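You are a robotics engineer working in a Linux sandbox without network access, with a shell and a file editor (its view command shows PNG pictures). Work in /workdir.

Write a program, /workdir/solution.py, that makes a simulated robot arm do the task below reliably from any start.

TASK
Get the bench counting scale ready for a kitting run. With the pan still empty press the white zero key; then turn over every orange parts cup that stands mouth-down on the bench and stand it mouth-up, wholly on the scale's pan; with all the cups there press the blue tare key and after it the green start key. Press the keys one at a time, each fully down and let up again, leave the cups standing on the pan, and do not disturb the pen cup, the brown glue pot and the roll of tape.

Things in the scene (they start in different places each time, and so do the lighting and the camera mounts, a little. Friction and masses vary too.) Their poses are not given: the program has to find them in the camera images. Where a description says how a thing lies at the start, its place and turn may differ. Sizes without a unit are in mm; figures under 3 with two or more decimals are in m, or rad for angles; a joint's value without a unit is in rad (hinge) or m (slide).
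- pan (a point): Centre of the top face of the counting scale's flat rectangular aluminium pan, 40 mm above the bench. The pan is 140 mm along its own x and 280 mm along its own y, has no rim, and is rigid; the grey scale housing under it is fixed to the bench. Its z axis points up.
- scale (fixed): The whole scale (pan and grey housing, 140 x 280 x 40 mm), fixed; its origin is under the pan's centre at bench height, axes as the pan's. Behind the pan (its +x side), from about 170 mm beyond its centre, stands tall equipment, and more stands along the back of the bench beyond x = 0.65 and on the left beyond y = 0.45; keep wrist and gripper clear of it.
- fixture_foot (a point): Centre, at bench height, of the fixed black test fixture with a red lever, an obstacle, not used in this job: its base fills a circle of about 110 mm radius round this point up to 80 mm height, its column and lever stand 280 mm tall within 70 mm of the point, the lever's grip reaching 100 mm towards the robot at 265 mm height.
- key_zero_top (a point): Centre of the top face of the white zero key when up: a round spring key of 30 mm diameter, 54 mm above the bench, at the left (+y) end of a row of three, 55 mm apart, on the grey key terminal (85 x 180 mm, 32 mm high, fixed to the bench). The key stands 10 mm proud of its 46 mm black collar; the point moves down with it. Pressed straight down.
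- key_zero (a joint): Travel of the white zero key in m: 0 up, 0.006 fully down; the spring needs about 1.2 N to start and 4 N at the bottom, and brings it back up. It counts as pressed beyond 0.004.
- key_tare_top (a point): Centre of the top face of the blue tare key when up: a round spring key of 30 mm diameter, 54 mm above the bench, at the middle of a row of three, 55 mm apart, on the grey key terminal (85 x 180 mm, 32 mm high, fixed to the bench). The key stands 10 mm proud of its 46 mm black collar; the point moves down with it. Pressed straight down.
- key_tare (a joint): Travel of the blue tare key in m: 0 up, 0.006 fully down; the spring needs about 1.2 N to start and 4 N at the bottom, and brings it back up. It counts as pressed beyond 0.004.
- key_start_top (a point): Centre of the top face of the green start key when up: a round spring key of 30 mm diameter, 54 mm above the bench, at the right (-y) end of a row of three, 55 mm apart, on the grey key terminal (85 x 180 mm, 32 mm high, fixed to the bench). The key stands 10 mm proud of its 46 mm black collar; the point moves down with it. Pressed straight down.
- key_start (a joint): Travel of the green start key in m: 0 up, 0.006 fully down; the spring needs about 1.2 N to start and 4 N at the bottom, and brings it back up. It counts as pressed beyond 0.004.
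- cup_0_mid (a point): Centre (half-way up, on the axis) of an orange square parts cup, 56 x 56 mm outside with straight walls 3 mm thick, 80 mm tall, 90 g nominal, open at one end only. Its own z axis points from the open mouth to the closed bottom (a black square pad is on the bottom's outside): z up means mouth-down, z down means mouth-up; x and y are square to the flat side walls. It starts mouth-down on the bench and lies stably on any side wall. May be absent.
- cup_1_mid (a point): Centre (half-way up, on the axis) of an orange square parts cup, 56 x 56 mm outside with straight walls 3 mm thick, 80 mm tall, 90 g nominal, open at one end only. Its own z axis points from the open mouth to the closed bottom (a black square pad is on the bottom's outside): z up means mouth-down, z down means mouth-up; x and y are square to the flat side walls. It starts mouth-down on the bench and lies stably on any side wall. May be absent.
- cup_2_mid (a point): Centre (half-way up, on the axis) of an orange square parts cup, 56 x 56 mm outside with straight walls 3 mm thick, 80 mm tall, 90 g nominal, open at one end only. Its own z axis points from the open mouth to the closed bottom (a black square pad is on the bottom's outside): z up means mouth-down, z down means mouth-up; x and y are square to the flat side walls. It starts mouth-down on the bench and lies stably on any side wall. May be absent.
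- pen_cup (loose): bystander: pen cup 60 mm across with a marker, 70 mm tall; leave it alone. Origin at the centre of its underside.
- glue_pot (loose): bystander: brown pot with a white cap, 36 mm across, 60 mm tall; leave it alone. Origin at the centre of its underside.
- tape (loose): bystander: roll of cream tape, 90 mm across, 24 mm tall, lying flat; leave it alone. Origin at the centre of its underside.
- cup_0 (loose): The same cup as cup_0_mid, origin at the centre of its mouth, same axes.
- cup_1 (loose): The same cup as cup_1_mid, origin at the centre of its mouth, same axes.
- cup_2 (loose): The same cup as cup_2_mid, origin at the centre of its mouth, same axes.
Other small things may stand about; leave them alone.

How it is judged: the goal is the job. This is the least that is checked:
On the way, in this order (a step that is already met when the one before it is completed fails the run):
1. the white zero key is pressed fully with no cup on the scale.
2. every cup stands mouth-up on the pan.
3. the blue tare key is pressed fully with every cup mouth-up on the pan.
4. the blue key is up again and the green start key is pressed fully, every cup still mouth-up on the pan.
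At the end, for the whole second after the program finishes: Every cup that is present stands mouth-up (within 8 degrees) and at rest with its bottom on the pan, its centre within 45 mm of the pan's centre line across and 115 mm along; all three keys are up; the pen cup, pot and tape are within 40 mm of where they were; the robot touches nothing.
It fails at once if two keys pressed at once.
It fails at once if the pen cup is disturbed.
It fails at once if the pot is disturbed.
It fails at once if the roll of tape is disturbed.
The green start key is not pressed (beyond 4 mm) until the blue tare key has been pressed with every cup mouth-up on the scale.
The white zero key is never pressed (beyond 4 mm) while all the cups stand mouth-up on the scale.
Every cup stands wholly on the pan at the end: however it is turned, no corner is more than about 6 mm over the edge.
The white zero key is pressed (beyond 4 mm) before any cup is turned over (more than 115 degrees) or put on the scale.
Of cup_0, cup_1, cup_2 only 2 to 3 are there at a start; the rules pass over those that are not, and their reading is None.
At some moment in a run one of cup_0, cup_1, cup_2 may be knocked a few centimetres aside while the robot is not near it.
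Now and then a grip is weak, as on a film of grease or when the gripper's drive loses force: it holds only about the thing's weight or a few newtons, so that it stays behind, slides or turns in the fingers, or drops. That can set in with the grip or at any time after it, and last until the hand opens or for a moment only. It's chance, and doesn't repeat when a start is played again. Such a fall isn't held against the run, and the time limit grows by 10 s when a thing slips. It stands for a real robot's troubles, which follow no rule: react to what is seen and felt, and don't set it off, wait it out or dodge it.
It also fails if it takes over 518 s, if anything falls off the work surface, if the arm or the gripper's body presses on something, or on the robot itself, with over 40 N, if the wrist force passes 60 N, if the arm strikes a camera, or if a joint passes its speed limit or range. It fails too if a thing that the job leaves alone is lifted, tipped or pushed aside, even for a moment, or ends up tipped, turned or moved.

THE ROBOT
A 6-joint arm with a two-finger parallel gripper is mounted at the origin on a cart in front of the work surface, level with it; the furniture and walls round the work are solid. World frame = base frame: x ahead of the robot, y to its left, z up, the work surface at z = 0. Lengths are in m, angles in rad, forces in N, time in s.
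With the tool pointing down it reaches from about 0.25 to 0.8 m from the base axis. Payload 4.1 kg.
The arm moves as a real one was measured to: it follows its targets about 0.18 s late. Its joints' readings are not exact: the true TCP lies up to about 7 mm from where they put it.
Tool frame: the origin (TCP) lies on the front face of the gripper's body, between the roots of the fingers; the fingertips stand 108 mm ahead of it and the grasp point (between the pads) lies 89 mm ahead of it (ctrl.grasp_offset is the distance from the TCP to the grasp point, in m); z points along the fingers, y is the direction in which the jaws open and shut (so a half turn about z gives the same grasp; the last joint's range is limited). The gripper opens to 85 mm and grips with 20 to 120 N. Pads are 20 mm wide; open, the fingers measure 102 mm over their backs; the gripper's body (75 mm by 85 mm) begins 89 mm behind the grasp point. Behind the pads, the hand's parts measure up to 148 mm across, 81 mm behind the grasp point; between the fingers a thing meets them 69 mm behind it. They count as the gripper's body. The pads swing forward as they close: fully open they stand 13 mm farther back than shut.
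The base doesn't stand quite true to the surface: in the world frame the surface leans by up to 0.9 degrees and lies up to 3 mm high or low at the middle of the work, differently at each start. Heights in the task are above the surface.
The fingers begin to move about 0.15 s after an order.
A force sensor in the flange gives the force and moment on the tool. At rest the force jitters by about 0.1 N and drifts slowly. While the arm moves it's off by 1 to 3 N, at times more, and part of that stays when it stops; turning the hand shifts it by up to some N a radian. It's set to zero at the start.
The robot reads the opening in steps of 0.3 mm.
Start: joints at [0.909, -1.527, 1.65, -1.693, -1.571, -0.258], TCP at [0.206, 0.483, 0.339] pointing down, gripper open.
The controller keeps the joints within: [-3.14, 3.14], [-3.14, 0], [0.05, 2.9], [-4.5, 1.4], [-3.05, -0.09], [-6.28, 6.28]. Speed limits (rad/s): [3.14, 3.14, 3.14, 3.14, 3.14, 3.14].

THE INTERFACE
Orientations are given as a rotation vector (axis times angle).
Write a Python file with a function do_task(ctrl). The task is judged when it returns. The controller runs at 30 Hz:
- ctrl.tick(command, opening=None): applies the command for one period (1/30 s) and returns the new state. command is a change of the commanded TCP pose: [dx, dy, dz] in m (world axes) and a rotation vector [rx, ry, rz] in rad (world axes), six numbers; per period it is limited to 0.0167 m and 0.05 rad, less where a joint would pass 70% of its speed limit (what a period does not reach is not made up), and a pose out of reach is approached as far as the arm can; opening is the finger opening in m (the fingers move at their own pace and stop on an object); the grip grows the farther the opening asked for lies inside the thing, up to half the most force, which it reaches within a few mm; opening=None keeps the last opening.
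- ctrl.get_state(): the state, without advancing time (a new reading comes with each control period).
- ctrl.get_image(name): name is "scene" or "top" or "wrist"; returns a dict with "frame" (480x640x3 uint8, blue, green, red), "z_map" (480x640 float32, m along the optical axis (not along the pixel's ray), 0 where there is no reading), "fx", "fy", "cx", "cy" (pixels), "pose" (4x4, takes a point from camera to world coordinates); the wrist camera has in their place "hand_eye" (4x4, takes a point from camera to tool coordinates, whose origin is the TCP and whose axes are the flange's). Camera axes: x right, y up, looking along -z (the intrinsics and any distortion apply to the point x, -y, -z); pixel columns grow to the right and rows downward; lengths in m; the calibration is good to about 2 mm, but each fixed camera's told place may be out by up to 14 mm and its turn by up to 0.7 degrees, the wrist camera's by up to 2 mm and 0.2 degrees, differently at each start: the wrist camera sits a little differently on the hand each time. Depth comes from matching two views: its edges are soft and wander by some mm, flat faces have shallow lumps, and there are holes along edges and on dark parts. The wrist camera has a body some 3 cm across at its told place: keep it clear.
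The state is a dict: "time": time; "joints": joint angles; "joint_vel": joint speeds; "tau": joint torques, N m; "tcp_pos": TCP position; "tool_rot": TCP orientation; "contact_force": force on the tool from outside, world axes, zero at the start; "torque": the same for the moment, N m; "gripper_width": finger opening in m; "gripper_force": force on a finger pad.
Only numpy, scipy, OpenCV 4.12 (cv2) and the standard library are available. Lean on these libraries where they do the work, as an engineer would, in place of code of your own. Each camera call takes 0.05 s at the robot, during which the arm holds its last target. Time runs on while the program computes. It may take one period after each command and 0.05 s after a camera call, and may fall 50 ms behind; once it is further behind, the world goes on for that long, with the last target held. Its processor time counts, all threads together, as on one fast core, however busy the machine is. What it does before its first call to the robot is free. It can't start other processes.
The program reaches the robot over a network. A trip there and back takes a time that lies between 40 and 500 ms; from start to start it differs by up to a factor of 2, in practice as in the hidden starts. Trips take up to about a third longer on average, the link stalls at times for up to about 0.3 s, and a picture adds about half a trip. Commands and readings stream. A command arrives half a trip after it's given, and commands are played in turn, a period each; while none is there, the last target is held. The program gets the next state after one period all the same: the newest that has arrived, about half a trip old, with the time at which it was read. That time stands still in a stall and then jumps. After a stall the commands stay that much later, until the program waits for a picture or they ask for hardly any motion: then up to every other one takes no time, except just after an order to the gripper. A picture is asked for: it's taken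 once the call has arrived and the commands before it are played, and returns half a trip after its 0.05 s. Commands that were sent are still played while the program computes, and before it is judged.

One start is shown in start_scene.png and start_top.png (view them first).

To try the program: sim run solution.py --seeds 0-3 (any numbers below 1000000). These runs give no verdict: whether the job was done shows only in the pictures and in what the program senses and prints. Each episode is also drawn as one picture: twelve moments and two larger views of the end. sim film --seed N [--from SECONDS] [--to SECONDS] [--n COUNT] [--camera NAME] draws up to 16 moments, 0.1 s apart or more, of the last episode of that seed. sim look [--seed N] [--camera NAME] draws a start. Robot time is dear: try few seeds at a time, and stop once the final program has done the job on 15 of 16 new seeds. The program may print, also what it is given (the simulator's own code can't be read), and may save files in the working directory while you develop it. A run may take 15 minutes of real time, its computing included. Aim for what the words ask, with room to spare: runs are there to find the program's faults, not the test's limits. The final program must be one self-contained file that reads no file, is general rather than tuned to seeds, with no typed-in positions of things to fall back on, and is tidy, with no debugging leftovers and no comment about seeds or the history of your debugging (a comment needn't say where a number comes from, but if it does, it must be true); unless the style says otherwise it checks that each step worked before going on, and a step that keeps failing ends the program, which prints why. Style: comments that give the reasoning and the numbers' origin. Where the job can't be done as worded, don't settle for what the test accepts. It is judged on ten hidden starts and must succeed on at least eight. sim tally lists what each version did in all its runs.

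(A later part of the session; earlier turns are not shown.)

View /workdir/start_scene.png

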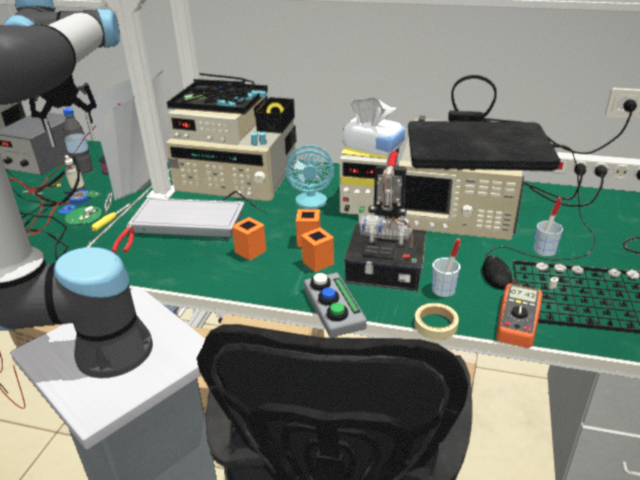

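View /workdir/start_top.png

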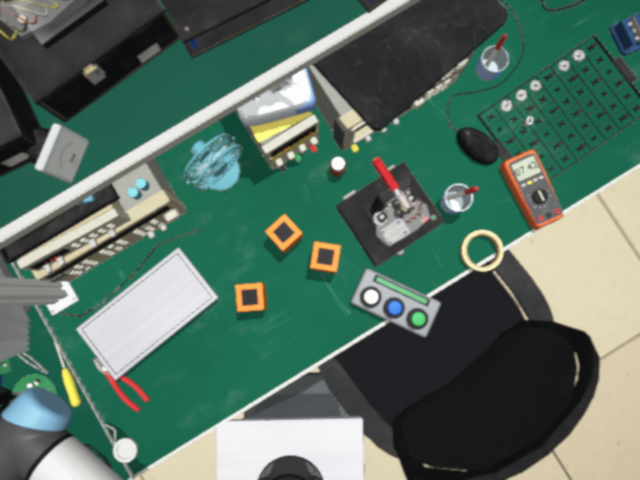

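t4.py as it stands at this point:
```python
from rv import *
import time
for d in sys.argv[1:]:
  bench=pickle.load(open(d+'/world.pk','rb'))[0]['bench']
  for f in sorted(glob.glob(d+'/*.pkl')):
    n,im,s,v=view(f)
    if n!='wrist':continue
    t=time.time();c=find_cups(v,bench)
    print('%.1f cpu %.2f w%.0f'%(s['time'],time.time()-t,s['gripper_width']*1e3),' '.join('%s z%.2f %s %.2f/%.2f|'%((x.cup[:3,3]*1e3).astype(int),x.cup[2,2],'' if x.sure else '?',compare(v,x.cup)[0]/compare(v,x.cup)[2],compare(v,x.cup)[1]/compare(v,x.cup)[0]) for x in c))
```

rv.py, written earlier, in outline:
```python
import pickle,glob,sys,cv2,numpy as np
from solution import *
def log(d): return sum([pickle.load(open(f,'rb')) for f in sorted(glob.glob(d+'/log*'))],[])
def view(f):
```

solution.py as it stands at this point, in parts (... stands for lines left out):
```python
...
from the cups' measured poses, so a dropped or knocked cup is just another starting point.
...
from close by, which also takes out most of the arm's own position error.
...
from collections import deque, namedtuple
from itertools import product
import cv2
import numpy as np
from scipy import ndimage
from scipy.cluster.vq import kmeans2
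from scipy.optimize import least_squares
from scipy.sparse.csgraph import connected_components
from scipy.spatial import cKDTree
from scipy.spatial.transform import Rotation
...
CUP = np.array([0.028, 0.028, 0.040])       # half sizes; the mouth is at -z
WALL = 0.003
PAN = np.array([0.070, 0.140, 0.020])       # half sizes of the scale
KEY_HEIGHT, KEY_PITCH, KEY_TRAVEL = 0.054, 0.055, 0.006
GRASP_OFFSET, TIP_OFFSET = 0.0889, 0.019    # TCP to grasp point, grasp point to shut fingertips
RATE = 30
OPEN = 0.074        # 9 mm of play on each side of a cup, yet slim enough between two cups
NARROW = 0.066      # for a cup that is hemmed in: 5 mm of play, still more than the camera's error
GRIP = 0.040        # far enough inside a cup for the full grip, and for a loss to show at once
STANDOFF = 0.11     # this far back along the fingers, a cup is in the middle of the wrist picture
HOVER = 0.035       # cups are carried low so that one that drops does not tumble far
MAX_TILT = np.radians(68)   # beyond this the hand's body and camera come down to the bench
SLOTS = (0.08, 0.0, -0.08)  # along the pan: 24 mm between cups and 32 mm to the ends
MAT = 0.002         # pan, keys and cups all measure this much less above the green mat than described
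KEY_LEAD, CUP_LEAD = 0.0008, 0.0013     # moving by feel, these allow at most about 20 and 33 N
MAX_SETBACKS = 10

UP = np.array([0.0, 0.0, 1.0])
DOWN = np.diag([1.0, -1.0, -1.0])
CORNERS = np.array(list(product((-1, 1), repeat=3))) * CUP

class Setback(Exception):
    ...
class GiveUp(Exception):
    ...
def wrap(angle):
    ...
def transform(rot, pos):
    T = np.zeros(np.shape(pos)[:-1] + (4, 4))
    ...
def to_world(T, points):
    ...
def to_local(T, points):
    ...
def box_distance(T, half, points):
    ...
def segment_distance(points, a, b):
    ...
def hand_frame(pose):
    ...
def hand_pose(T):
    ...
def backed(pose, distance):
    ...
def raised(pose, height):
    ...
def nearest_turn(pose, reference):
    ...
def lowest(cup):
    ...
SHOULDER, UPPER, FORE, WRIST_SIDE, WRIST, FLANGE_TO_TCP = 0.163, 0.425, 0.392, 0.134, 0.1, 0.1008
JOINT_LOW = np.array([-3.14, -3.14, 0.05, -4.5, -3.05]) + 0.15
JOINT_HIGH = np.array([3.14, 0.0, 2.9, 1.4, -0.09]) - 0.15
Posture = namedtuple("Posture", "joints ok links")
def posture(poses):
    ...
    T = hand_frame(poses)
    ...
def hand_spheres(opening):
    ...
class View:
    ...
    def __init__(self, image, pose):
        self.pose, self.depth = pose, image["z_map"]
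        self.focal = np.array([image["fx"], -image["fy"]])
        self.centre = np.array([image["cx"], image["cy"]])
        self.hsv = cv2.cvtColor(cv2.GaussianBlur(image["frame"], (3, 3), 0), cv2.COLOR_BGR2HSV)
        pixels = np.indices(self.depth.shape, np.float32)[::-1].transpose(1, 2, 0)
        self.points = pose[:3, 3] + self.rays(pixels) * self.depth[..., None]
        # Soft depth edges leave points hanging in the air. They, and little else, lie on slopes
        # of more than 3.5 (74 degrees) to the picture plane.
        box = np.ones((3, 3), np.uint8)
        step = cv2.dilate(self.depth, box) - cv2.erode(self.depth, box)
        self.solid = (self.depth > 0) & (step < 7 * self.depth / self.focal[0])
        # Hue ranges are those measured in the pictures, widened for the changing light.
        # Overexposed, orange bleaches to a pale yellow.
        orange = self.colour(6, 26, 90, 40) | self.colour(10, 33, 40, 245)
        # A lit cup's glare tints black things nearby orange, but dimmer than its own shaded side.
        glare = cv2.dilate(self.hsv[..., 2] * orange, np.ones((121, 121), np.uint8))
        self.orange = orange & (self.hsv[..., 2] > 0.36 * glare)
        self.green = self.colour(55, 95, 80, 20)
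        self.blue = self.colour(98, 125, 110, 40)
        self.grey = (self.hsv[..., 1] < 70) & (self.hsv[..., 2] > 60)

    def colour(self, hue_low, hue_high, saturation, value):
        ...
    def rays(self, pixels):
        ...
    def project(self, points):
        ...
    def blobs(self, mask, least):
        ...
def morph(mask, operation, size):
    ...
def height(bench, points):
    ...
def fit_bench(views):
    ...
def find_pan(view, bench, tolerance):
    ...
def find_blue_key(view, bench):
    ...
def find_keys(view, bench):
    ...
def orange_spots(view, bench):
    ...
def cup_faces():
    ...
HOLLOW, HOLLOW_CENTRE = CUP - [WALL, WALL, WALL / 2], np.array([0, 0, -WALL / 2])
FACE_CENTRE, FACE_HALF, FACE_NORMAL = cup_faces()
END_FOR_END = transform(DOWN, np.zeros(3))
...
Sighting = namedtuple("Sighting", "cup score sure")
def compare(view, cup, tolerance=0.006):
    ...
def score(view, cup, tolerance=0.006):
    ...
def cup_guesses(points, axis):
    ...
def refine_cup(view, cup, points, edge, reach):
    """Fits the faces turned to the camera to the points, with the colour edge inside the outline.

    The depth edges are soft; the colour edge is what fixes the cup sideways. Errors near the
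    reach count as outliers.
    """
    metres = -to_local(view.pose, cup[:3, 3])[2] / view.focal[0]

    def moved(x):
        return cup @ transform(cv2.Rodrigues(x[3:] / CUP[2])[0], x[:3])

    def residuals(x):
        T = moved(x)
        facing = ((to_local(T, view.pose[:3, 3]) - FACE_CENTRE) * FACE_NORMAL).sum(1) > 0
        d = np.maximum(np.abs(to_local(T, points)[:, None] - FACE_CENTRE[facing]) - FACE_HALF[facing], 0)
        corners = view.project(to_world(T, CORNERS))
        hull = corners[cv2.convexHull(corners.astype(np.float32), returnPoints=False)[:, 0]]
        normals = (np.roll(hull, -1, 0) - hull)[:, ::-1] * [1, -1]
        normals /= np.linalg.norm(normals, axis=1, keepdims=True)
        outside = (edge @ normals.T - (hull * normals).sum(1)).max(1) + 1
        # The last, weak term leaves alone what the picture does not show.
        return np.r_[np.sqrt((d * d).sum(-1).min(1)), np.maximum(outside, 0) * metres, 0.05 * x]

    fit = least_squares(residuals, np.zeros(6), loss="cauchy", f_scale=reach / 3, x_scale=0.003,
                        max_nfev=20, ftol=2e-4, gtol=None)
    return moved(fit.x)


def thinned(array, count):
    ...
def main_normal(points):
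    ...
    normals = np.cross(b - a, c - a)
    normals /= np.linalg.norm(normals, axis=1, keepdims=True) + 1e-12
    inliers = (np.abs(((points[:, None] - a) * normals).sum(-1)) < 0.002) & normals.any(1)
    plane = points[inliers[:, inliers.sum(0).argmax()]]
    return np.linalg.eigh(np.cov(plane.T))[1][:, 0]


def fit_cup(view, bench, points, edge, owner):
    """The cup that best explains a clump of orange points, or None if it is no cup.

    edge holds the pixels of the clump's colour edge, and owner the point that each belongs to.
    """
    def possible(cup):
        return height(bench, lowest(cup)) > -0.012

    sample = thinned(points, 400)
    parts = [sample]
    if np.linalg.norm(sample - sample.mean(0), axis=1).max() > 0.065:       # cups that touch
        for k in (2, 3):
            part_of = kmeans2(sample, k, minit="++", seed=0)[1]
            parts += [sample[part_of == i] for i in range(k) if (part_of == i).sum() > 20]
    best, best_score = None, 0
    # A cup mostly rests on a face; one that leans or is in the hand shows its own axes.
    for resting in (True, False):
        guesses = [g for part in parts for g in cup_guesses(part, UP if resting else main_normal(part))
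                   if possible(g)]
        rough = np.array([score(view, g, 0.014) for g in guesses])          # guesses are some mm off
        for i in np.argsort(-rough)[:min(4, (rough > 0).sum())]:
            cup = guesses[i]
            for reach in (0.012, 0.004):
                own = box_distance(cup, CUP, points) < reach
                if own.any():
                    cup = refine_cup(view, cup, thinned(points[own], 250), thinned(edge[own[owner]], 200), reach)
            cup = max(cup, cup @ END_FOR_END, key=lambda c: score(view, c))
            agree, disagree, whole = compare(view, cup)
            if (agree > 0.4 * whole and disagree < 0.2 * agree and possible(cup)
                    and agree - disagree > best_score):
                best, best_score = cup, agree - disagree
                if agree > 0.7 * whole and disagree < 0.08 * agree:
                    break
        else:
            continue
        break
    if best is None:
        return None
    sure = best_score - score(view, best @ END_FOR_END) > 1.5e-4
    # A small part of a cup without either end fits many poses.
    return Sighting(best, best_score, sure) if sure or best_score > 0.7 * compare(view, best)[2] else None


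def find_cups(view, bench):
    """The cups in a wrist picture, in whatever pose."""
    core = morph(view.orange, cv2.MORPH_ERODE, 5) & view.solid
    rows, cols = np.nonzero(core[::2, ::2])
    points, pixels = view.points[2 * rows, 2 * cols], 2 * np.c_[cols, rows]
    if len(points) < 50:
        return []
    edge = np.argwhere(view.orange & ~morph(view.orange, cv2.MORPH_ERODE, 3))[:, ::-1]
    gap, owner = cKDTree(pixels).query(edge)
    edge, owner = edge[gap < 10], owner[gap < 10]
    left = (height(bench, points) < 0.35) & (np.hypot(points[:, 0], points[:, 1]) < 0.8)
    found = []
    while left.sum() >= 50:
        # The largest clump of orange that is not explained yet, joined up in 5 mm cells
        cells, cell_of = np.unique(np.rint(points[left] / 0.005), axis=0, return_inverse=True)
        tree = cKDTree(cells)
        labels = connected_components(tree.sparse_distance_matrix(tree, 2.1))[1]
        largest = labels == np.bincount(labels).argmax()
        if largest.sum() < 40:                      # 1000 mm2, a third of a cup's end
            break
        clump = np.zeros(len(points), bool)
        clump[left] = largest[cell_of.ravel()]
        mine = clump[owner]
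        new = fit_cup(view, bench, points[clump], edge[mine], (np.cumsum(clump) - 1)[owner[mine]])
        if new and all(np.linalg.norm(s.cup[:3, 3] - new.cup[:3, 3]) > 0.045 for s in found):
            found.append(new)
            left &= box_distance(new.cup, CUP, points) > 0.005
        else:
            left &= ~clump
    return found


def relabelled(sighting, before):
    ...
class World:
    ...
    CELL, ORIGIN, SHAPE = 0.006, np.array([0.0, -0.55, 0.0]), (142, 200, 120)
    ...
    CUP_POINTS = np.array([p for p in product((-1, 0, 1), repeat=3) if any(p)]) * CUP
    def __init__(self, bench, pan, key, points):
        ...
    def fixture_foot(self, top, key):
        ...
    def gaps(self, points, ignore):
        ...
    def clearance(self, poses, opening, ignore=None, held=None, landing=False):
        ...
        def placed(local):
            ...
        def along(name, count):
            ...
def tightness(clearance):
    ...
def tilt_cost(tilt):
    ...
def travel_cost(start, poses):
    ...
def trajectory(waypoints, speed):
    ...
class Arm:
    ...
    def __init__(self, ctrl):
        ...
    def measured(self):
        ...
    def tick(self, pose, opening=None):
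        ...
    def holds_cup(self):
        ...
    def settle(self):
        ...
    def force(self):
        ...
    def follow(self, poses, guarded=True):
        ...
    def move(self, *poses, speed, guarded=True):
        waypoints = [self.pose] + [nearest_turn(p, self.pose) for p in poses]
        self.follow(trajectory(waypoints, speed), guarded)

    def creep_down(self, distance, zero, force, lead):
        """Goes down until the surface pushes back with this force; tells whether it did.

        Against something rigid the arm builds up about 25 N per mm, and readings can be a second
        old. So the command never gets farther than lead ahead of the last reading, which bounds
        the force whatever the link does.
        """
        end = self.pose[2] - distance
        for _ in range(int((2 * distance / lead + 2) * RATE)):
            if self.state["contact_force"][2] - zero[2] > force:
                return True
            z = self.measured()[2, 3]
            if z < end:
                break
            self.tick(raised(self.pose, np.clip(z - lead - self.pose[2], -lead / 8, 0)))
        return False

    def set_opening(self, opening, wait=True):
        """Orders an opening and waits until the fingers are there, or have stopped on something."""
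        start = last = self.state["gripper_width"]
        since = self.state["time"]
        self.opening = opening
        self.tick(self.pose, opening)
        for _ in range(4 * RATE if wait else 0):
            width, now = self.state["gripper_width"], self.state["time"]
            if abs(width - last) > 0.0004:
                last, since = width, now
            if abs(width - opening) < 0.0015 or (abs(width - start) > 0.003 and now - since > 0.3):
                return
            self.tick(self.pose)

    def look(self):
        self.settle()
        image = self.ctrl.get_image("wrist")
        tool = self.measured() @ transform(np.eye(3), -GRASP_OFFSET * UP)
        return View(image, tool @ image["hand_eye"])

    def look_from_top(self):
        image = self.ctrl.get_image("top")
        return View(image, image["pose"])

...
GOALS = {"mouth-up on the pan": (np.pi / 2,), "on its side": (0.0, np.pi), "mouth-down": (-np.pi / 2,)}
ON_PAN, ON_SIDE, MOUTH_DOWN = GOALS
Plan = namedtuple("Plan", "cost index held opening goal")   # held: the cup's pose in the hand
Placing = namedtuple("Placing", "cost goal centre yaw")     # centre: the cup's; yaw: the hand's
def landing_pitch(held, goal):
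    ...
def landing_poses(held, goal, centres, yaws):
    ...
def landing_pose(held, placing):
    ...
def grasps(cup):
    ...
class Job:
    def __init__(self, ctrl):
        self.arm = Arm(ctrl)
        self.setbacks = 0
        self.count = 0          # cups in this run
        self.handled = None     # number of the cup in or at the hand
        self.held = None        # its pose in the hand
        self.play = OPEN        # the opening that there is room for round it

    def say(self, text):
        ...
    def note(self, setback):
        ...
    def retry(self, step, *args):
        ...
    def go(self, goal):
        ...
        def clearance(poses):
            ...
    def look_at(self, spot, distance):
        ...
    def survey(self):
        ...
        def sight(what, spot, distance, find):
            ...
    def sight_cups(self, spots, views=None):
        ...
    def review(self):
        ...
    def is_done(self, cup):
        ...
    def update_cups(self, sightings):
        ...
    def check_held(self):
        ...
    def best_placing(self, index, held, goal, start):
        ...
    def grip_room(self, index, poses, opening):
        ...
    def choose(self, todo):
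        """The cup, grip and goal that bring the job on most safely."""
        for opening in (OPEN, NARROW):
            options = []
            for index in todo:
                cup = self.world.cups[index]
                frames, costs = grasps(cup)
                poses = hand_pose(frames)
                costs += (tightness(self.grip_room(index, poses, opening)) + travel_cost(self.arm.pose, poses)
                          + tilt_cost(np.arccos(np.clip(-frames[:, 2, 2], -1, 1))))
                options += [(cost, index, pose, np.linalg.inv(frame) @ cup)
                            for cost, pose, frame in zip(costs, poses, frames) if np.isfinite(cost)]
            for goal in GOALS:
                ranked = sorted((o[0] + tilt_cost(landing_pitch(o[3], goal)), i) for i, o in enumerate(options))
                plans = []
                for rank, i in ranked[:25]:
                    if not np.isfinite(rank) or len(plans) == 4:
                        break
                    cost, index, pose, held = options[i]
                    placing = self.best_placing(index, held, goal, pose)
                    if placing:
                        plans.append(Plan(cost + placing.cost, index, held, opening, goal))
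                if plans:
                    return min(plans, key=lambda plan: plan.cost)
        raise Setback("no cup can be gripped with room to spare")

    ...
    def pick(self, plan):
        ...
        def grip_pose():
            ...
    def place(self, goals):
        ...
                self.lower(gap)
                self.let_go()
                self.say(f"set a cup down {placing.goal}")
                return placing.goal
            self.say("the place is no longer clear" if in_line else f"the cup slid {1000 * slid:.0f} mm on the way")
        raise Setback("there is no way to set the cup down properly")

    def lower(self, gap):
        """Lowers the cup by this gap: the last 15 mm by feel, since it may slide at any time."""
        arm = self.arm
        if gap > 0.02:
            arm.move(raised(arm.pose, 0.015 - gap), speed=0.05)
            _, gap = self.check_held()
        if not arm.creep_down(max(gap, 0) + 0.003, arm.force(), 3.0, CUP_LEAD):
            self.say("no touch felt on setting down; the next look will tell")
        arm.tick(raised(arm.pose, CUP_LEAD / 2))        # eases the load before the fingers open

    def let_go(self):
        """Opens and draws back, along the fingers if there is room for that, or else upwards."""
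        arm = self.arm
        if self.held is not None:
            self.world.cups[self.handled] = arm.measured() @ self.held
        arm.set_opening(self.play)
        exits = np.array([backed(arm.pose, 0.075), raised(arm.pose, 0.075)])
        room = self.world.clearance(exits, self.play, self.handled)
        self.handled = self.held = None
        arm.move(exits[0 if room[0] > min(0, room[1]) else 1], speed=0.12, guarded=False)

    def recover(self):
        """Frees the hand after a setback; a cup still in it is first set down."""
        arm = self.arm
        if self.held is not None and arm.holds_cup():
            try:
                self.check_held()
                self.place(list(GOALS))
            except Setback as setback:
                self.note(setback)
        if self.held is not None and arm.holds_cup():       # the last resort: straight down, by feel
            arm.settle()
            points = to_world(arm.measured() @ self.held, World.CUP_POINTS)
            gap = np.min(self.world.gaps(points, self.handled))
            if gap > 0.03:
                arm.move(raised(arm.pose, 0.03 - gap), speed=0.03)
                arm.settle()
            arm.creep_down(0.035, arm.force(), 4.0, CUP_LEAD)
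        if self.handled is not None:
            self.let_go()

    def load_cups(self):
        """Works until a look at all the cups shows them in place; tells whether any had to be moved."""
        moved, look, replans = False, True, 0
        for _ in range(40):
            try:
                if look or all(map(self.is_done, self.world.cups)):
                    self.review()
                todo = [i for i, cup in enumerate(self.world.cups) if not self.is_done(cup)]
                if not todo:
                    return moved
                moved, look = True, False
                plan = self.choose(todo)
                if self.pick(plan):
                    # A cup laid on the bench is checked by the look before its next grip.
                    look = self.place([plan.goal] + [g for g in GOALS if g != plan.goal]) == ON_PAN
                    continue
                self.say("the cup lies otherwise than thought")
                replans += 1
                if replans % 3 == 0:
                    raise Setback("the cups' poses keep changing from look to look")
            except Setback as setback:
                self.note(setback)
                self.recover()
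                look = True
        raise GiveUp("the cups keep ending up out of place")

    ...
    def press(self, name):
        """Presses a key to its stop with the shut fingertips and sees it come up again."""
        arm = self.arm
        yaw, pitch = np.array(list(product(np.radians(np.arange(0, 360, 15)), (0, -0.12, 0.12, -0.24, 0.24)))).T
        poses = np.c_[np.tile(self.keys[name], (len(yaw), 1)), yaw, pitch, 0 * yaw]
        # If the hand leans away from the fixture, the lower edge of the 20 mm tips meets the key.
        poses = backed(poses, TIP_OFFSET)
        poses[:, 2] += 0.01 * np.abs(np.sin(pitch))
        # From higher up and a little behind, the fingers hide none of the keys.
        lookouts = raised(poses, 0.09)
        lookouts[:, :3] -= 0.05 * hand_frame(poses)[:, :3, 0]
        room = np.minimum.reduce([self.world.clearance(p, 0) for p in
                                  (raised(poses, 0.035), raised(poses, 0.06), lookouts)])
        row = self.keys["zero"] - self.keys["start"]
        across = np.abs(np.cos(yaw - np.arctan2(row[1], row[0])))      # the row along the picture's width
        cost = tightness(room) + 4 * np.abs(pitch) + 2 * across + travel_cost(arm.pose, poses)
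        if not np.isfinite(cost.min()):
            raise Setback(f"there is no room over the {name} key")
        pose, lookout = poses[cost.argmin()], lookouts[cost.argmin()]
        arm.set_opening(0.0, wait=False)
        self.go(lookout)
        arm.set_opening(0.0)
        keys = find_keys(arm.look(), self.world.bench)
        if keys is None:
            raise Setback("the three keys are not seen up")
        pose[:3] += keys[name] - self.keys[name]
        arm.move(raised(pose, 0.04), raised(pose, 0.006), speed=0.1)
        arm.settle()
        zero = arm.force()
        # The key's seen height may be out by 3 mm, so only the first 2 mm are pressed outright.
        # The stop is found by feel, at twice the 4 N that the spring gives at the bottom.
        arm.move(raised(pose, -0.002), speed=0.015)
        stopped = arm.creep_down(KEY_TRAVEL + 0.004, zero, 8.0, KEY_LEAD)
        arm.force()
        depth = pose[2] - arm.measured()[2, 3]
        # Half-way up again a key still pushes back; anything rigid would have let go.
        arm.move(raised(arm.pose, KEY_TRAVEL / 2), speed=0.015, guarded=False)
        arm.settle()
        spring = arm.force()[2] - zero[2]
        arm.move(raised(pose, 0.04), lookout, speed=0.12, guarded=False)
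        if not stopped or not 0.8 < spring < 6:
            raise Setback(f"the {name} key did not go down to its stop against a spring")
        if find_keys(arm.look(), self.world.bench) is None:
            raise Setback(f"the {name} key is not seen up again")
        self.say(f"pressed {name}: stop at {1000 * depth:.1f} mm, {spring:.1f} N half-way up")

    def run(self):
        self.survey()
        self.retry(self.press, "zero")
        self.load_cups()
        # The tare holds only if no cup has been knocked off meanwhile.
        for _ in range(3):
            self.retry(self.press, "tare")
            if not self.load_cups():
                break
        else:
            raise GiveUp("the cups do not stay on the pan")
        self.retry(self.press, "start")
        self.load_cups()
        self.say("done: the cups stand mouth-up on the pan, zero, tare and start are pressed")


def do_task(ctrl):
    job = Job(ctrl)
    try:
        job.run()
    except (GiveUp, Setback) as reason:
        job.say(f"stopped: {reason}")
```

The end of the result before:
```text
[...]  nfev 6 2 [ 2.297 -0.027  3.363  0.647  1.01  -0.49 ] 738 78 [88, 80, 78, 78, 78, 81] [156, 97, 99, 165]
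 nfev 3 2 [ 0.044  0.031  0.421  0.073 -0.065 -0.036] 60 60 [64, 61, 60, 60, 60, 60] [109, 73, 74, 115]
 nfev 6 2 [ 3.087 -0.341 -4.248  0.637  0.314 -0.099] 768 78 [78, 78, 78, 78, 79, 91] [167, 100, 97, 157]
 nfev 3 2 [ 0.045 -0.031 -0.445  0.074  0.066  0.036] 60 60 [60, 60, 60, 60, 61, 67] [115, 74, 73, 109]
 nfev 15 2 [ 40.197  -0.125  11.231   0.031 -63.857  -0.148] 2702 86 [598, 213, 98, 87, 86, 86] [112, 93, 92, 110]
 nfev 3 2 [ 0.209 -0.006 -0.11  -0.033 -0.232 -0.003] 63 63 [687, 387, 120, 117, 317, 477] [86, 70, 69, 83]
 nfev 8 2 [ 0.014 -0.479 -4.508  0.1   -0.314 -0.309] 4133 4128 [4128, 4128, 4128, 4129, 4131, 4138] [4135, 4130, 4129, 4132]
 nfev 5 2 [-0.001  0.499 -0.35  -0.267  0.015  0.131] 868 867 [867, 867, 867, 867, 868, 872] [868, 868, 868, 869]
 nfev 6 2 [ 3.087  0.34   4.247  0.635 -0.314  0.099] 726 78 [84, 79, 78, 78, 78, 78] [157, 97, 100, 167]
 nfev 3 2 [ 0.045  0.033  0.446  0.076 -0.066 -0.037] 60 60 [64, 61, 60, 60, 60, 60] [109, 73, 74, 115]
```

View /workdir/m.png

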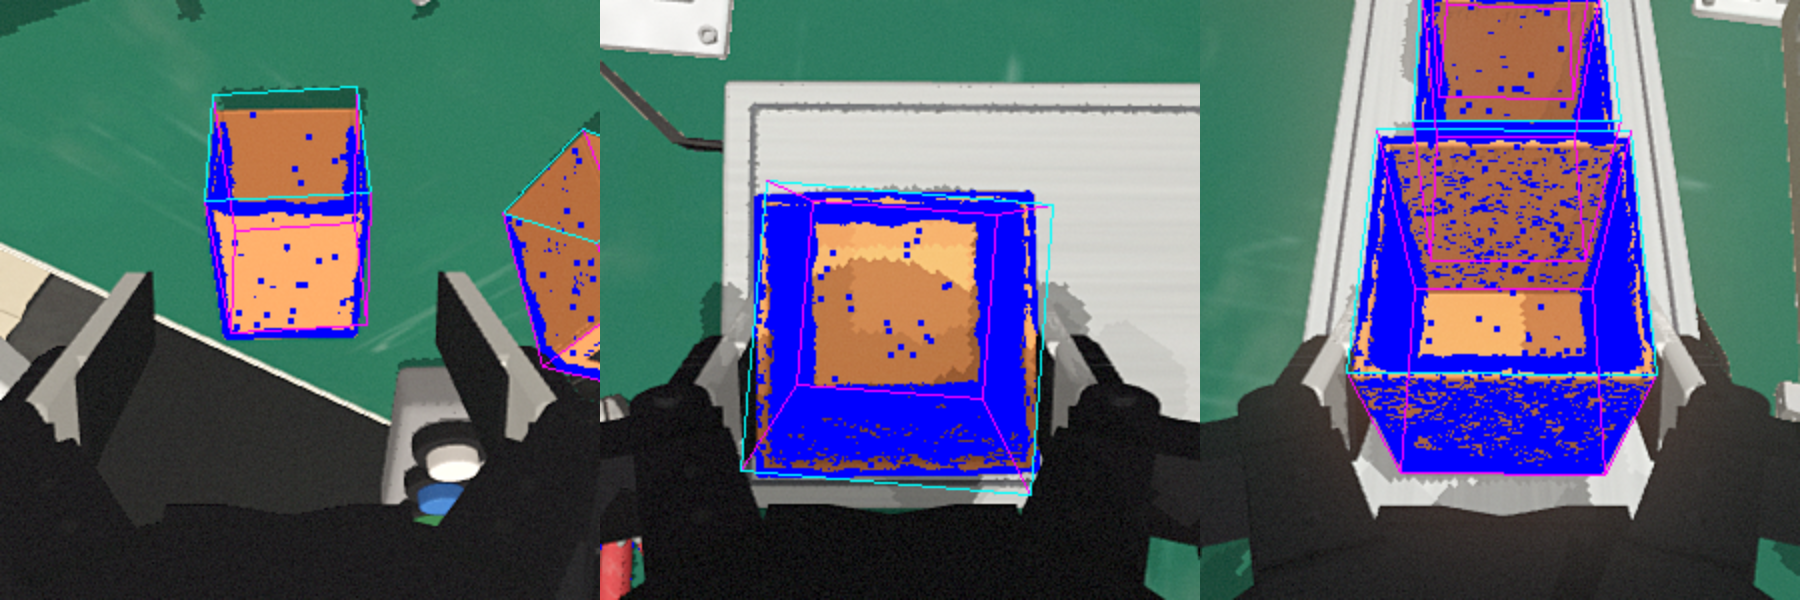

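```bash
cd /workdir; export OMP_NUM_THREADS=1 OPENBLAS_NUM_THREADS=1; python3 - <<'E'
exec(open('ed.py').read())
rep("def fit_cup(view, bench, points, edge, owner):","def fit_cup(view, bench, clump, points, edge, owner):")
rep('''    edge holds the pixels of the clump's colour edge, and owner the point that each belongs to.
''','''    The clump may be a single face, so the fit draws on all the orange points, and on the pixels
    of the colour edge; owner tells the point that each of these belongs to.
''')
rep("sample = thinned(points, 400)","sample = thinned(clump, 400)")
rep('''        mine = clump[owner]
        new = fit_cup(view, bench, points[clump], edge[mine], (np.cumsum(clump) - 1)[owner[mine]])
''','''        new = fit_cup(view, bench, points[clump], points, edge, owner)
''')
rep("edge[gap < 10], owner[gap < 10]","edge[gap < 30], owner[gap < 30]")
rep("(step < 7 * self.depth / self.focal[0])","(step < 7 * self.depth / self.focal[0] + 0.001)")
between("    sure = best_score - score","def find_cups",'''    sure = best_score - score(view, best @ END_FOR_END) > 1.5e-4
    agree, disagree, whole = compare(view, best)
    # Part of a cup fits many poses, unless it includes an end and fits closely.
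    if agree < 0.7 * whole and not (sure and disagree < 0.1 * agree):
        return None
    return Sighting(best, best_score, sure)


''')
between("    def set_opening(","    def look(self)",'''    def set_opening(self, opening, wait=True):
        """Orders an opening and waits until the fingers are there, or have stopped on something."""
        start = self.state["gripper_width"]
        if opening == GRIP:
            # The pads swing forward as they shut: at full speed they would ram the cup into the bench.
            for width in np.linspace(0.064, 0.051, 26):
                self.tick(self.pose, width)
        self.opening = opening
        self.tick(self.pose, opening)
        last, since = self.state["gripper_width"], self.state["time"]
        for _ in range(4 * RATE if wait else 0):
            width, now = self.state["gripper_width"], self.state["time"]
            if abs(width - last) > 0.0004:
                last, since = width, now
            if abs(width - opening) < 0.0015 or (abs(width - start) > 0.003 and now - since > 0.7):
                return
            self.tick(self.pose)

''')
between("    def lower(self","    def let_go",'''    def lower(self, gap):
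        """Lowers the cup by this gap: the last 12 mm by feel, since it may slide at any time."""
        arm = self.arm
        if gap > 0.017:
            arm.move(raised(arm.pose, 0.012 - gap), speed=0.05)
            _, gap = self.check_held()
        zero = arm.force()
        if not (gap > 0.003 and arm.creep_down(gap - 0.003, zero, 3.0, BRISK)
                or arm.creep_down(0.006, zero, 3.0, GENTLE)):
            self.say("no touch felt on setting down; the next look will tell")

''')
rep("4.0, CUP_LEAD)","4.0, BRISK)");rep("8.0, KEY_LEAD)","8.0, GENTLE)")
rep("KEY_LEAD, CUP_LEAD = 0.0008, 0.0013     # moving by feel, these allow at most about 20 and 33 N",
    "GENTLE, BRISK = 0.0007, 0.0012      # leads for moving by feel: at most about 22 and 38 N on contact")
rep("builds up about 25 N per mm","builds up as much as 32 N per mm")
rep('''np.clip(z - lead - self.pose[2], -lead / 8, 0)''','''np.clip(z - lead - self.pose[2], -lead / 8, 0)''')
rep('''        self.play = OPEN        # the opening that there is room for round it
''','''        self.play = OPEN        # the opening that there is room for round it
        self.failed = []        # hand frames of the grips that have come to nothing
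''')
rep('''                options += [(cost, index, pose''','''                for frame in self.failed:       # what has failed is tried another way if possible
                    costs += 1.5 * (np.abs(frames - frame).max((1, 2)) < 0.25)
                options += [(cost, index, pose''')
rep('''            try:
                if look or all(''','''            grip = None
            try:
                if look or all(''')
rep('''                if self.pick(plan):
''','''                grip = self.world.cups[plan.index] @ np.linalg.inv(plan.held)
                if self.pick(plan):
''')
rep('''                self.recover()
                look = True
''','''                if grip is not None:
                    self.failed.append(grip)
                self.recover()
                look = True
''')
rep("(np.abs(frames - frame).max((1, 2)) < 0.25)","((np.abs(frames - frame)[:, :3] < [0.25, 0.25, 0.25, 0.05]).all((1, 2)))")
between("        # The tare holds only if","\n\ndef do_task",'''        # Tare and start hold only if no cup has been knocked out of place meanwhile.
        for _ in range(3):
            self.retry(self.press, "tare")
            if self.load_cups():
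                continue
            self.retry(self.press, "start")
            if not self.load_cups():
                self.say("done: the cups stand mouth-up on the pan; zero, tare and start were pressed")
                return
        raise GiveUp("the cups do not stay on the pan")
''')
save()
E
python3 bench.py; python3 t4.py d/r16db26 | head -9
```

```text
n 444 683 cpu [0.22  0.688 1.474] ratio [0.018 0.055 0.094 0.199] unsure 6
d/r1cf308/015.pkl 3.8; d/r1cf308/032.pkl 3.6; d/r23494620/037.pkl 5.6; d/r24076081/020.pkl 2.8; d/r24076081/021.pkl 5.8; d/r24076123/009.pkl 4.1; d/r5429c1/015.pkl 2.0; d/r5cc45d/020.pkl 3.8; d/r7a6066/021.pkl 2.0; d/r7a6066/034.pkl 2.7; d/r7a6066/039.pkl 2.1; d/re20e0d/014.pkl 35.6; 
slid [0.496 1.514 3.793]
d/r24076081/021.pkl [0.366 0.358 0.103] -1.0 True [5.    0.994 6.43 ]
d/r5cc45d/012.pkl [ 0.568 -0.037  0.038] 0.997 True [5.646 0.44  7.239]
3.1 cpu 0.30 w86 [427 -89  35] z1.00  0.93/0.03| [569  45  34] z1.00  0.95/0.02| [422  22  35] z1.00  0.94/0.03|
5.8 cpu 0.59 w86 [429 -87  37] z1.00  0.93/0.02| [424  25  37] z1.00  0.82/0.03| [571  48  38] z1.00  0.91/0.01|
8.4 cpu 1.48 w86 [571  48  39] z1.00  0.90/0.02|
12.5 cpu 0.37 w86 [431 -87  39] z1.00  0.88/0.02|
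15.7 cpu 0.47 w0 [425  25  37] z1.00  0.95/0.02| [572  47  38] z1.00  0.51/0.05| [430 -87  37] z1.00  0.95/0.01|
28.1 cpu 0.48 w0 [425  25  37] z1.00  0.97/0.02| [572  47  39] z1.00  0.51/0.02| [431 -87  37] z1.00  0.93/0.02|
30.7 cpu 0.14 w0 [571  47  37] z1.00  0.95/0.01| [424  25  37] z1.00  0.86/0.01| [429 -87  36] z1.00  0.93/0.02|
34.9 cpu 0.48 w74 [422  21  35] z1.00  0.96/0.00| [428 -91  36] z1.00  0.93/0.02| [569  44  35] z1.00  0.94/0.03|
39.1 cpu 0.15 w74 [572  47  38] z1.00  0.93/0.02| [424  25  37] z1.00  0.92/0.02| [429 -86  36] z1.00  0.93/0.02|
```

```bash
cd /workdir; export OMP_NUM_THREADS=1 OPENBLAS_NUM_THREADS=1; python3 - <<'E'
exec(open('ed.py').read())
between("    edge = np.argwhere(view.orange","    left = (height(bench",'''    body = morph(view.orange, cv2.MORPH_OPEN, 5)
    rows, cols = np.nonzero(body & ~morph(body, cv2.MORPH_ERODE, 3))
    # Where what lies beside the colour edge is clearly farther off, the edge is the cup's own outline.
    box = np.ones((9, 9), np.uint8)
    beside = cv2.dilate(view.depth * ~view.orange, box)[rows, cols]
    own = cv2.erode(np.where(body & (view.depth > 0), view.depth, np.float32(9)), box)[rows, cols]
    gap, owner = cKDTree(pixels).query(np.c_[cols, rows])
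    edge, owner = np.c_[cols, rows, beside > own + 0.015][gap < 20], owner[gap < 20]
''')
rep('''        outside = (edge @ normals.T - (hull * normals).sum(1)).max(1) + 1
''','''        outside = (edge[:, :2] @ normals.T - (hull * normals).sum(1)).max(1) + 0.5
        outside = np.where(edge[:, 2], outside, np.maximum(outside, 0))
''')
rep("np.maximum(outside, 0) * metres","outside * metres")
rep('''    """Fits the faces turned to the camera to the points, with the colour edge inside the outline.

    The depth edges are soft; the colour edge is what fixes the cup sideways. Errors near the
    reach count as outliers.
''','''    """Fits the faces turned to the camera to the points, and the outline to the colour edge.

    Depth edges are soft, so it is the colour edge that fixes the cup sideways. A row of edge is
    a pixel and whether it must lie on the outline, or only inside it because something may hide
    the cup there. Errors near the reach count as outliers.
''')
save()
E
python3 bench.py
```

```text
n 444 691 cpu [0.211 0.636 1.521] ratio [0.012 0.042 0.068 0.085] unsure 6
d/r1cf308/015.pkl 4.0; d/r1cf308/032.pkl 3.3; d/r24076123/009.pkl 3.7; d/r5cc45d/020.pkl 3.8; d/re20e0d/014.pkl 35.4; d/rf60cbc/017.pkl 2.0; 
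slid [0.507 1.261 2.579]
d/r1cf308/035.pkl [0.421 0.273 0.074] -0.062 True [4.164 0.331 8.026]
```

```bash
cd /workdir; export OMP_NUM_THREADS=1 OPENBLAS_NUM_THREADS=1; python3 - <<'E'
exec(open('ed.py').read())
rep("agree > 0.4 * whole and disagree < 0.2 * agree","agree > 0.6 * whole and disagree < 0.15 * agree")
between("    agree, disagree, whole = compare(view, best)\n","def find_cups",'''    # Part of a cup without either end fits many poses.
    return Sighting(best, best_score, sure) if sure or best_score > 0.75 * compare(view, best)[2] else None


''')
save()
E
cat > stress.py <<'E'
from rv import *
import multiprocessing as mp,collections
class A:
    def __init__(s):s.pose=np.array([.4,.1,.31,.5,0,0]);s.opening=.074;s.state={'gripper_width':.074,'time':0};s.t=0
    def follow(s,p):s.pose=p[-1];s.t+=len(p)/30
    def look(s):return None
DS=[d for d in sorted(glob.glob('d/r*')) if glob.glob(d+'/world.pk') and d not in('d/r23494620',)]
def one(k):
    rng=np.random.default_rng(k);d=DS[k%len(DS)]
    w,pl,room,keys=pickle.load(open(d+'/world.pk','rb'));W=World.__new__(World);W.__dict__=w
    J=Job.__new__(Job);J.world=W;J.arm=A();J.held=J.handled=None;J.places,J.place_room,J.keys,J.failed=pl,room,keys,[]
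    mode=['knock','drop','droppan'][k//len(DS)%3];n=len(W.cups);i=rng.integers(n)
    if mode!='knock':
        for j,y in zip([j for j in range(n) if j!=i][:rng.integers(n)],SLOTS):W.cups[j]=W.pan@transform(DOWN,np.array([0,y,.06]))
    c0=W.cups[i].copy();G=np.array(list(product(*[np.linspace(-1,1,7)]*3)))*CUP
    while 1:
        c=c0.copy();a=rng.uniform(0,7)
        if mode=='knock':c[:2,3]+=rng.uniform(.02,.05)*np.array([np.cos(a),np.sin(a)]);c[:3,:3]=Rotation.from_euler('z',rng.normal(0,.3)).as_matrix()@c[:3,:3]
        else:
            p=rng.choice([0,np.pi/2,np.pi/2,np.pi]);c[:3,:3]=Rotation.from_euler('ZY',[a,p]).as_matrix();h=.028 if p==np.pi/2 else .04
            if mode=='drop':c[:3,3]=pl[rng.integers(len(pl))]+np.r_[rng.normal(0,.03,2),0];c[2,3]+=h-height(W.bench,c[:3,3])
            else:c[:3,3]=to_world(W.pan,np.r_[rng.uniform(-.05,.05),rng.uniform(-.12,.12),.02+h])
            if not .25<np.hypot(*c[:2,3])<.62:continue
        s,o=W.gaps(to_world(c,G),i)
        if o.min()>0.001 and (mode=='droppan' or box_distance(W.pan,PAN,to_world(c,G)).min()>0.001):break
    W.cups[i]=c;steps=0
    try:
        while 1:
            todo=[j for j,c in enumerate(W.cups) if not J.is_done(c)]
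            if not todo:return mode,'ok',steps,round(J.arm.t)
            steps+=1
            if steps>10:return mode,'LOOP',k
            st='look';J.look_at(np.r_[np.mean([c[:2,3] for c in W.cups],0),.05],.43)
            st='choose';P=J.choose(todo);g=hand_pose(W.cups[P.index]@np.linalg.inv(P.held))
            st='pre';J.go(backed(g,STANDOFF));J.arm.pose=raised(nearest_turn(g,J.arm.pose),HOVER);J.handled,J.held=P.index,P.held
            pc=J.best_placing(P.index,P.held,P.goal,J.arm.pose);l=landing_pose(P.held,pc)
            st='carry';J.go(raised(l,HOVER));W.cups[P.index]=hand_frame(l)@P.held;J.handled=J.held=None;J.arm.pose=backed(nearest_turn(l,J.arm.pose),.075)
    except Setback as e:
        return mode,st+' '+str(e),k,[(np.round(to_local(W.pan,W.cups[j][:3,3])*1e3),np.round(W.cups[j][:3,2]@W.pan[:3,:3],1)) for j in range(n)]
if __name__=='__main__':
    R=mp.Pool(4).map(one,range(int(sys.argv[1])),1)
    print(collections.Counter(r[:2] for r in R),collections.Counter(r[2] for r in R if r[1]=='ok'))
    for r in R:
        if r[1]!='ok':print(r)
E
time python3 stress.py 360
```

```text
Counter({('knock', 'ok'): 120, ('drop', 'ok'): 120, ('droppan', 'ok'): 115, ('droppan', 'choose no cup can be gripped with room to spare'): 3, ('droppan', 'carry there is no clear route'): 1, ('droppan', 'LOOP'): 1}) Counter({4: 98, 6: 68, 1: 65, 2: 58, 3: 46, 5: 16, 0: 4})
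('droppan', 'choose no cup can be gripped with room to spare', 140, [(array([-0., 80., 60.]), array([ 0.,  0., -1.])), (array([ -3., -67.,  48.]), array([-1. , -0.3,  0. ])), (array([ 0.,  0., 60.]), array([ 0.,  0., -1.]))])
('droppan', 'choose no cup can be gripped with room to spare', 206, [(array([-0., 80., 60.]), array([ 0.,  0., -1.])), (array([ -1., -71.,  48.]), array([1., 0., 0.])), (array([ 0.,  0., 60.]), array([ 0.,  0., -1.]))])
('droppan', 'carry there is no clear route', 261, [(array([-0., 80., 60.]), array([ 0.,  0., -1.])), (array([ 42., -27.,  60.]), array([0., 0., 1.])), (array([  0., -80.,  60.]), array([ 0.,  0., -1.]))])
('droppan', 'LOOP', 266)
('droppan', 'choose no cup can be gripped with room to spare', 351, [(array([-0., 80., 60.]), array([ 0.,  0., -1.])), (array([ 5., 19., 48.]), array([-1. ,  0.1,  0. ])), (array([  0., -80.,  60.]), array([ 0., -0., -1.]))])

real	3m34.185s
user	12m57.901s
sys	0m2.050s
```

```bash
cd /workdir; cat > drop.py <<'E'

import random as _r
_t0=_Rec.tick;_D={'n':0,'open':0,'at':_r.SystemRandom().randint(40,130),'left':2,'o':1}
def _tick(s,cmd,o=None):
    if o is not None:_D['o']=o
    if _D['o']==GRIP and np.abs(cmd).max()>0.0025 and _D['left'] and not _D['open']:
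        _D['n']+=1
        if _D['n']>=_D['at']:
            _D.update(n=0,open=9,left=_D['left']-1,at=_r.SystemRandom().randint(100,280));o=0.066;print('INJECTED DROP',s.st['time'],s.st['tcp_pos'])
    elif _D['open']:
        _D['open']-=1
        if not _D['open']:o=_D['o']
    return _t0(s,cmd,o)
_Rec.tick=_tick
E
cat solution.py tail.py drop.py > devdrop.py; time sim run devdrop.py --seeds 14-17 > o3.txt; grep -v "held slid [01]\..*F [56]" o3.txt
```

```text
seed 14: ran (303.17 s, 12.04 s of it while the program computed)
  peaks (forces smoothed over 0.04 s; joint_speed as a share of its limit): {'wrist_N': 25.04, 'joint_speed': 0.42}
  printed:
    REC d/rd45a6d
      12.6 s  found the scale, the keys and 3 cups
      29.1 s  pressed zero: stop at 7.0 mm, 2.4 N half-way up
      31.7 s    review [  65 -235   22]/-1.00 [ -75 -184   22]/-1.00 [-125 -285   22]/-1.00
      31.7 s    plan cup 1 -> on its side at [ 0.42  0.03  0.04 -0.86 -0.79 -0.  ] room 0.031 cpu 0.8
    INJECTED DROP 46.4 [0.37202856 0.05020764 0.18213664]
      47.4 s  setback: the cup slipped out of the fingers
      52.4 s    review [-190 -112   10]/0.01 [  66 -235   22]/-1.00 [-124 -286   22]/-1.00
      52.4 s    plan cup 0 -> on its side at [ 0.29  0.03  0.02 -0.32  0.    0.  ] room 0.050 cpu 0.7
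      66.0 s  setback: the hand touched something
      81.5 s  set a cup down on its side
      84.1 s    review [-156 -100   10]/0.01 [-124 -286   21]/-1.00 [  66 -235   22]/-1.00
      84.1 s    plan cup 0 -> mouth-up on the pan at [ 0.31  0.06  0.02  2.06  0.61 -0.01] room 0.040 cpu 0.5
     115.3 s  set a cup down mouth-up on the pan
     118.1 s    review [ 1 80 62]/1.00 [-126 -286   21]/-1.00 [  64 -235   22]/-1.00
     118.1 s    plan cup 2 -> on its side at [ 0.57  0.05  0.04 -0.5  -0.61  0.  ] room 0.047 cpu 0.7
     145.9 s  set a cup down on its side
     145.9 s    plan cup 2 -> mouth-up on the pan at [0.29 0.08 0.03 1.68 0.79 0.01] room 0.030 cpu 0.3
    INJECTED DROP 157.275 [0.28053263 0.13910193 0.08682373]
     158.4 s      held slid 36.9 gap -0.4 F 62 w 51.5 [ 0.29  0.08  0.06  1.67  0.79 -0.01]
     161.6 s  setback: the cup slid 37 mm as it was lifted
     164.1 s    review [ 0 80 61]/1.00 [-164  -60    8]/-0.00 [-126 -286   20]/-1.00
     164.1 s    plan cup 1 -> mouth-up on the pan at [ 0.29  0.09  0.02 -1.43 -0.61  0.  ] room 0.019 cpu 0.4
     194.8 s  set a cup down mouth-up on the pan
     197.5 s    review [ 1 80 62]/1.00 [ 1  0 62]/1.00 [-126 -286   20]/-1.00
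     197.5 s    plan cup 2 -> on its side at [ 0.42 -0.08  0.04 -1.02 -0.96 -0.01] room 0.016 cpu 0.6
     228.6 s  set a cup down on its side
     228.6 s    plan cup 2 -> mouth-up on the pan at [ 0.37 -0.05  0.03  1.68  0.79 -0.01] room 0.031 cpu 0.2
     257.5 s  set a cup down mouth-up on the pan
     260.5 s    review [-1  1 61]/1.00 [-1 80 61]/1.00 [ -2 -80  61]/1.00
     277.5 s  pressed tare: stop at 7.2 mm, 2.3 N half-way up
     280.7 s    review [-1  0 61]/1.00 [ -2 -80  61]/1.00 [-1 79 61]/1.00
     297.5 s  pressed start: stop at 6.9 mm, 2.6 N half-way up
     300.9 s    review [ 0 79 61]/1.00 [ 0  0 61]/1.00 [ -2 -80  61]/1.00
     300.9 s  done: the cups stand mouth-up on the pan; zero, tare and start were pressed
seed 15: ran (255.1 s, 6.25 s of it while the program computed)
  peaks (forces smoothed over 0.04 s; joint_speed as a share of its limit): {'wrist_N': 17.03, 'joint_speed': 0.41}
  printed:
    REC d/r28ef92
       9.4 s  found the scale, the keys and 2 cups
      28.5 s  pressed zero: stop at 8.5 mm, 2.4 N half-way up
      31.5 s    review [ -13 -297   17]/-1.00 [ -32 -208   19]/-1.00
      31.5 s    plan cup 1 -> on its side at [0.48 0.1  0.04 2.38 0.61 0.  ] room 0.037 cpu 0.6
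      41.6 s      held slid 2.5 gap -0.8 F 62 w 54.8 [ 0.47  0.09  0.04  2.37  0.62 -0.01]
      62.8 s  set a cup down on its side
      62.8 s    plan cup 1 -> mouth-up on the pan at [ 0.38 -0.    0.03  1.65  0.61 -0.  ] room 0.044 cpu 0.4
      74.2 s      held slid 3.1 gap -0.4 F 62 w 54.4 [ 0.37 -0.    0.02  1.65  0.59  0.  ]
    INJECTED DROP 78.1667 [0.37024387 0.04630854 0.13303437]
      79.2 s  setback: the cup slipped out of the fingers
      83.7 s    review [-106 -262    5]/-0.02 [ -12 -296   17]/-1.00
      83.7 s    plan cup 0 -> mouth-up on the pan at [ 0.43  0.01  0.03 -1.5   0.44 -0.01] room 0.009 cpu 0.4
      88.2 s  the cup lies otherwise than thought
      88.2 s    plan cup 0 -> mouth-up on the pan at [ 0.44  0.01  0.03 -1.51 -0.61  0.01] room 0.011 cpu 0.3
      97.0 s  setback: the cup in the hand cannot be made out
     100.8 s      held slid 2.4 gap -0.2 F 63 w 54.4 [ 0.44  0.01  0.03 -1.5  -0.61  0.  ]
     118.5 s  set a cup down mouth-up on the pan
     122.1 s    review [-1 83 62]/1.00 [ -14 -297   15]/-1.00
     122.1 s    plan cup 1 -> on its side at [ 0.53  0.02  0.04  0.68 -0.96 -0.  ] room 0.053 cpu 0.5
     131.3 s      held slid 2.1 gap -1.2 F 63 w 54.4 [ 0.53  0.02  0.04  0.66 -0.98  0.03]
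     151.2 s  set a cup down on its side
     151.2 s    plan cup 1 -> mouth-up on the pan at [ 0.47  0.02  0.03  0.85 -0.79  0.  ] room 0.038 cpu 0.3
     160.0 s      held slid 2.2 gap -1.1 F 62 w 54.8 [ 0.47  0.02  0.03  0.84 -0.79  0.02]
    INJECTED DROP 165.1833 [0.38588948 0.08135014 0.20062286]
     166.2 s  setback: the cup slipped out of the fingers
     173.5 s    review [-1 83 62]/1.00 [-183  -83   20]/1.00
     173.5 s    plan cup 1 -> mouth-up on the pan at [ 0.28  0.14  0.04 -0.36  0.   -0.01] room 0.084 cpu 0.3
     185.0 s      held slid 2.0 gap 0.7 F 61 w 54.8 [ 0.29  0.14  0.04 -0.36 -0.    0.02]
     202.7 s  set a cup down mouth-up on the pan
     205.4 s    review [-2 83 62]/1.00 [ 0  4 61]/1.00
     225.1 s  pressed tare: stop at 8.5 mm, 2.2 N half-way up
     228.9 s    review [-2 82 62]/1.00 [-1  4 61]/1.00
     248.7 s  pressed start: stop at 8.4 mm, 2.4 N half-way up
     252.7 s    review [-2 82 62]/1.00 [-1  3 61]/1.00
     252.7 s  done: the cups stand mouth-up on the pan; zero, tare and start were pressed
seed 16: stopped at 48.10 s: the force at the wrist passed 60 N (48.1 s, 2.41 s of it while the program computed)
  peaks (forces smoothed over 0.04 s; joint_speed as a share of its limit): {'wrist_N': 63.79, 'joint_speed': 0.41}
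  printed:
    REC d/ra9612e
       9.6 s  found the scale, the keys and 3 cups
      27.7 s  pressed zero: stop at 6.5 mm, 2.4 N half-way up
      30.7 s    review [ -12 -262   21]/-1.00 [-100 -188   22]/-1.00 [-156 -263   22]/-1.00
      30.7 s    plan cup 2 -> on its side at [ 0.42 -0.04  0.04  0.96 -0.79 -0.  ] room 0.034 cpu 0.8
    INJECTED DROP 46.3667 [0.35752529 0.04256972 0.24469889]
      47.5 s  setback: the cup slipped out of the fingers
seed 17: stopped at 40.87 s: the force at the wrist passed 60 N (40.87 s, 2.83 s of it while the program computed)
  peaks (forces smoothed over 0.04 s; joint_speed as a share of its limit): {'wrist_N': 60.23, 'joint_speed': 0.39}
  printed:
    REC d/rf57e96
       8.2 s  found the scale, the keys and 3 cups
      23.0 s  pressed zero: stop at 6.8 mm, 2.8 N half-way up
      25.4 s    review [ -77 -326   16]/-1.00 [-190 -284   16]/-1.00 [ -85 -192   18]/-1.00
      25.4 s    plan cup 2 -> on its side at [ 0.45  0.07  0.04  1.85  0.79 -0.01] room 0.028 cpu 0.7
    INJECTED DROP 39.9167 [0.36284614 0.04839207 0.18056437]
seed 14 drawn, picture: /workdir/pics/film_20_14.png
seed 15 drawn, picture: /workdir/pics/film_20_15.png
seed 16 drawn, picture: /workdir/pics/film_20_16.png
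seed 17 drawn, picture: /workdir/pics/film_20_17.png
4 run

real	9m46.924s
user	0m0.048s
sys	0m0.013s
```

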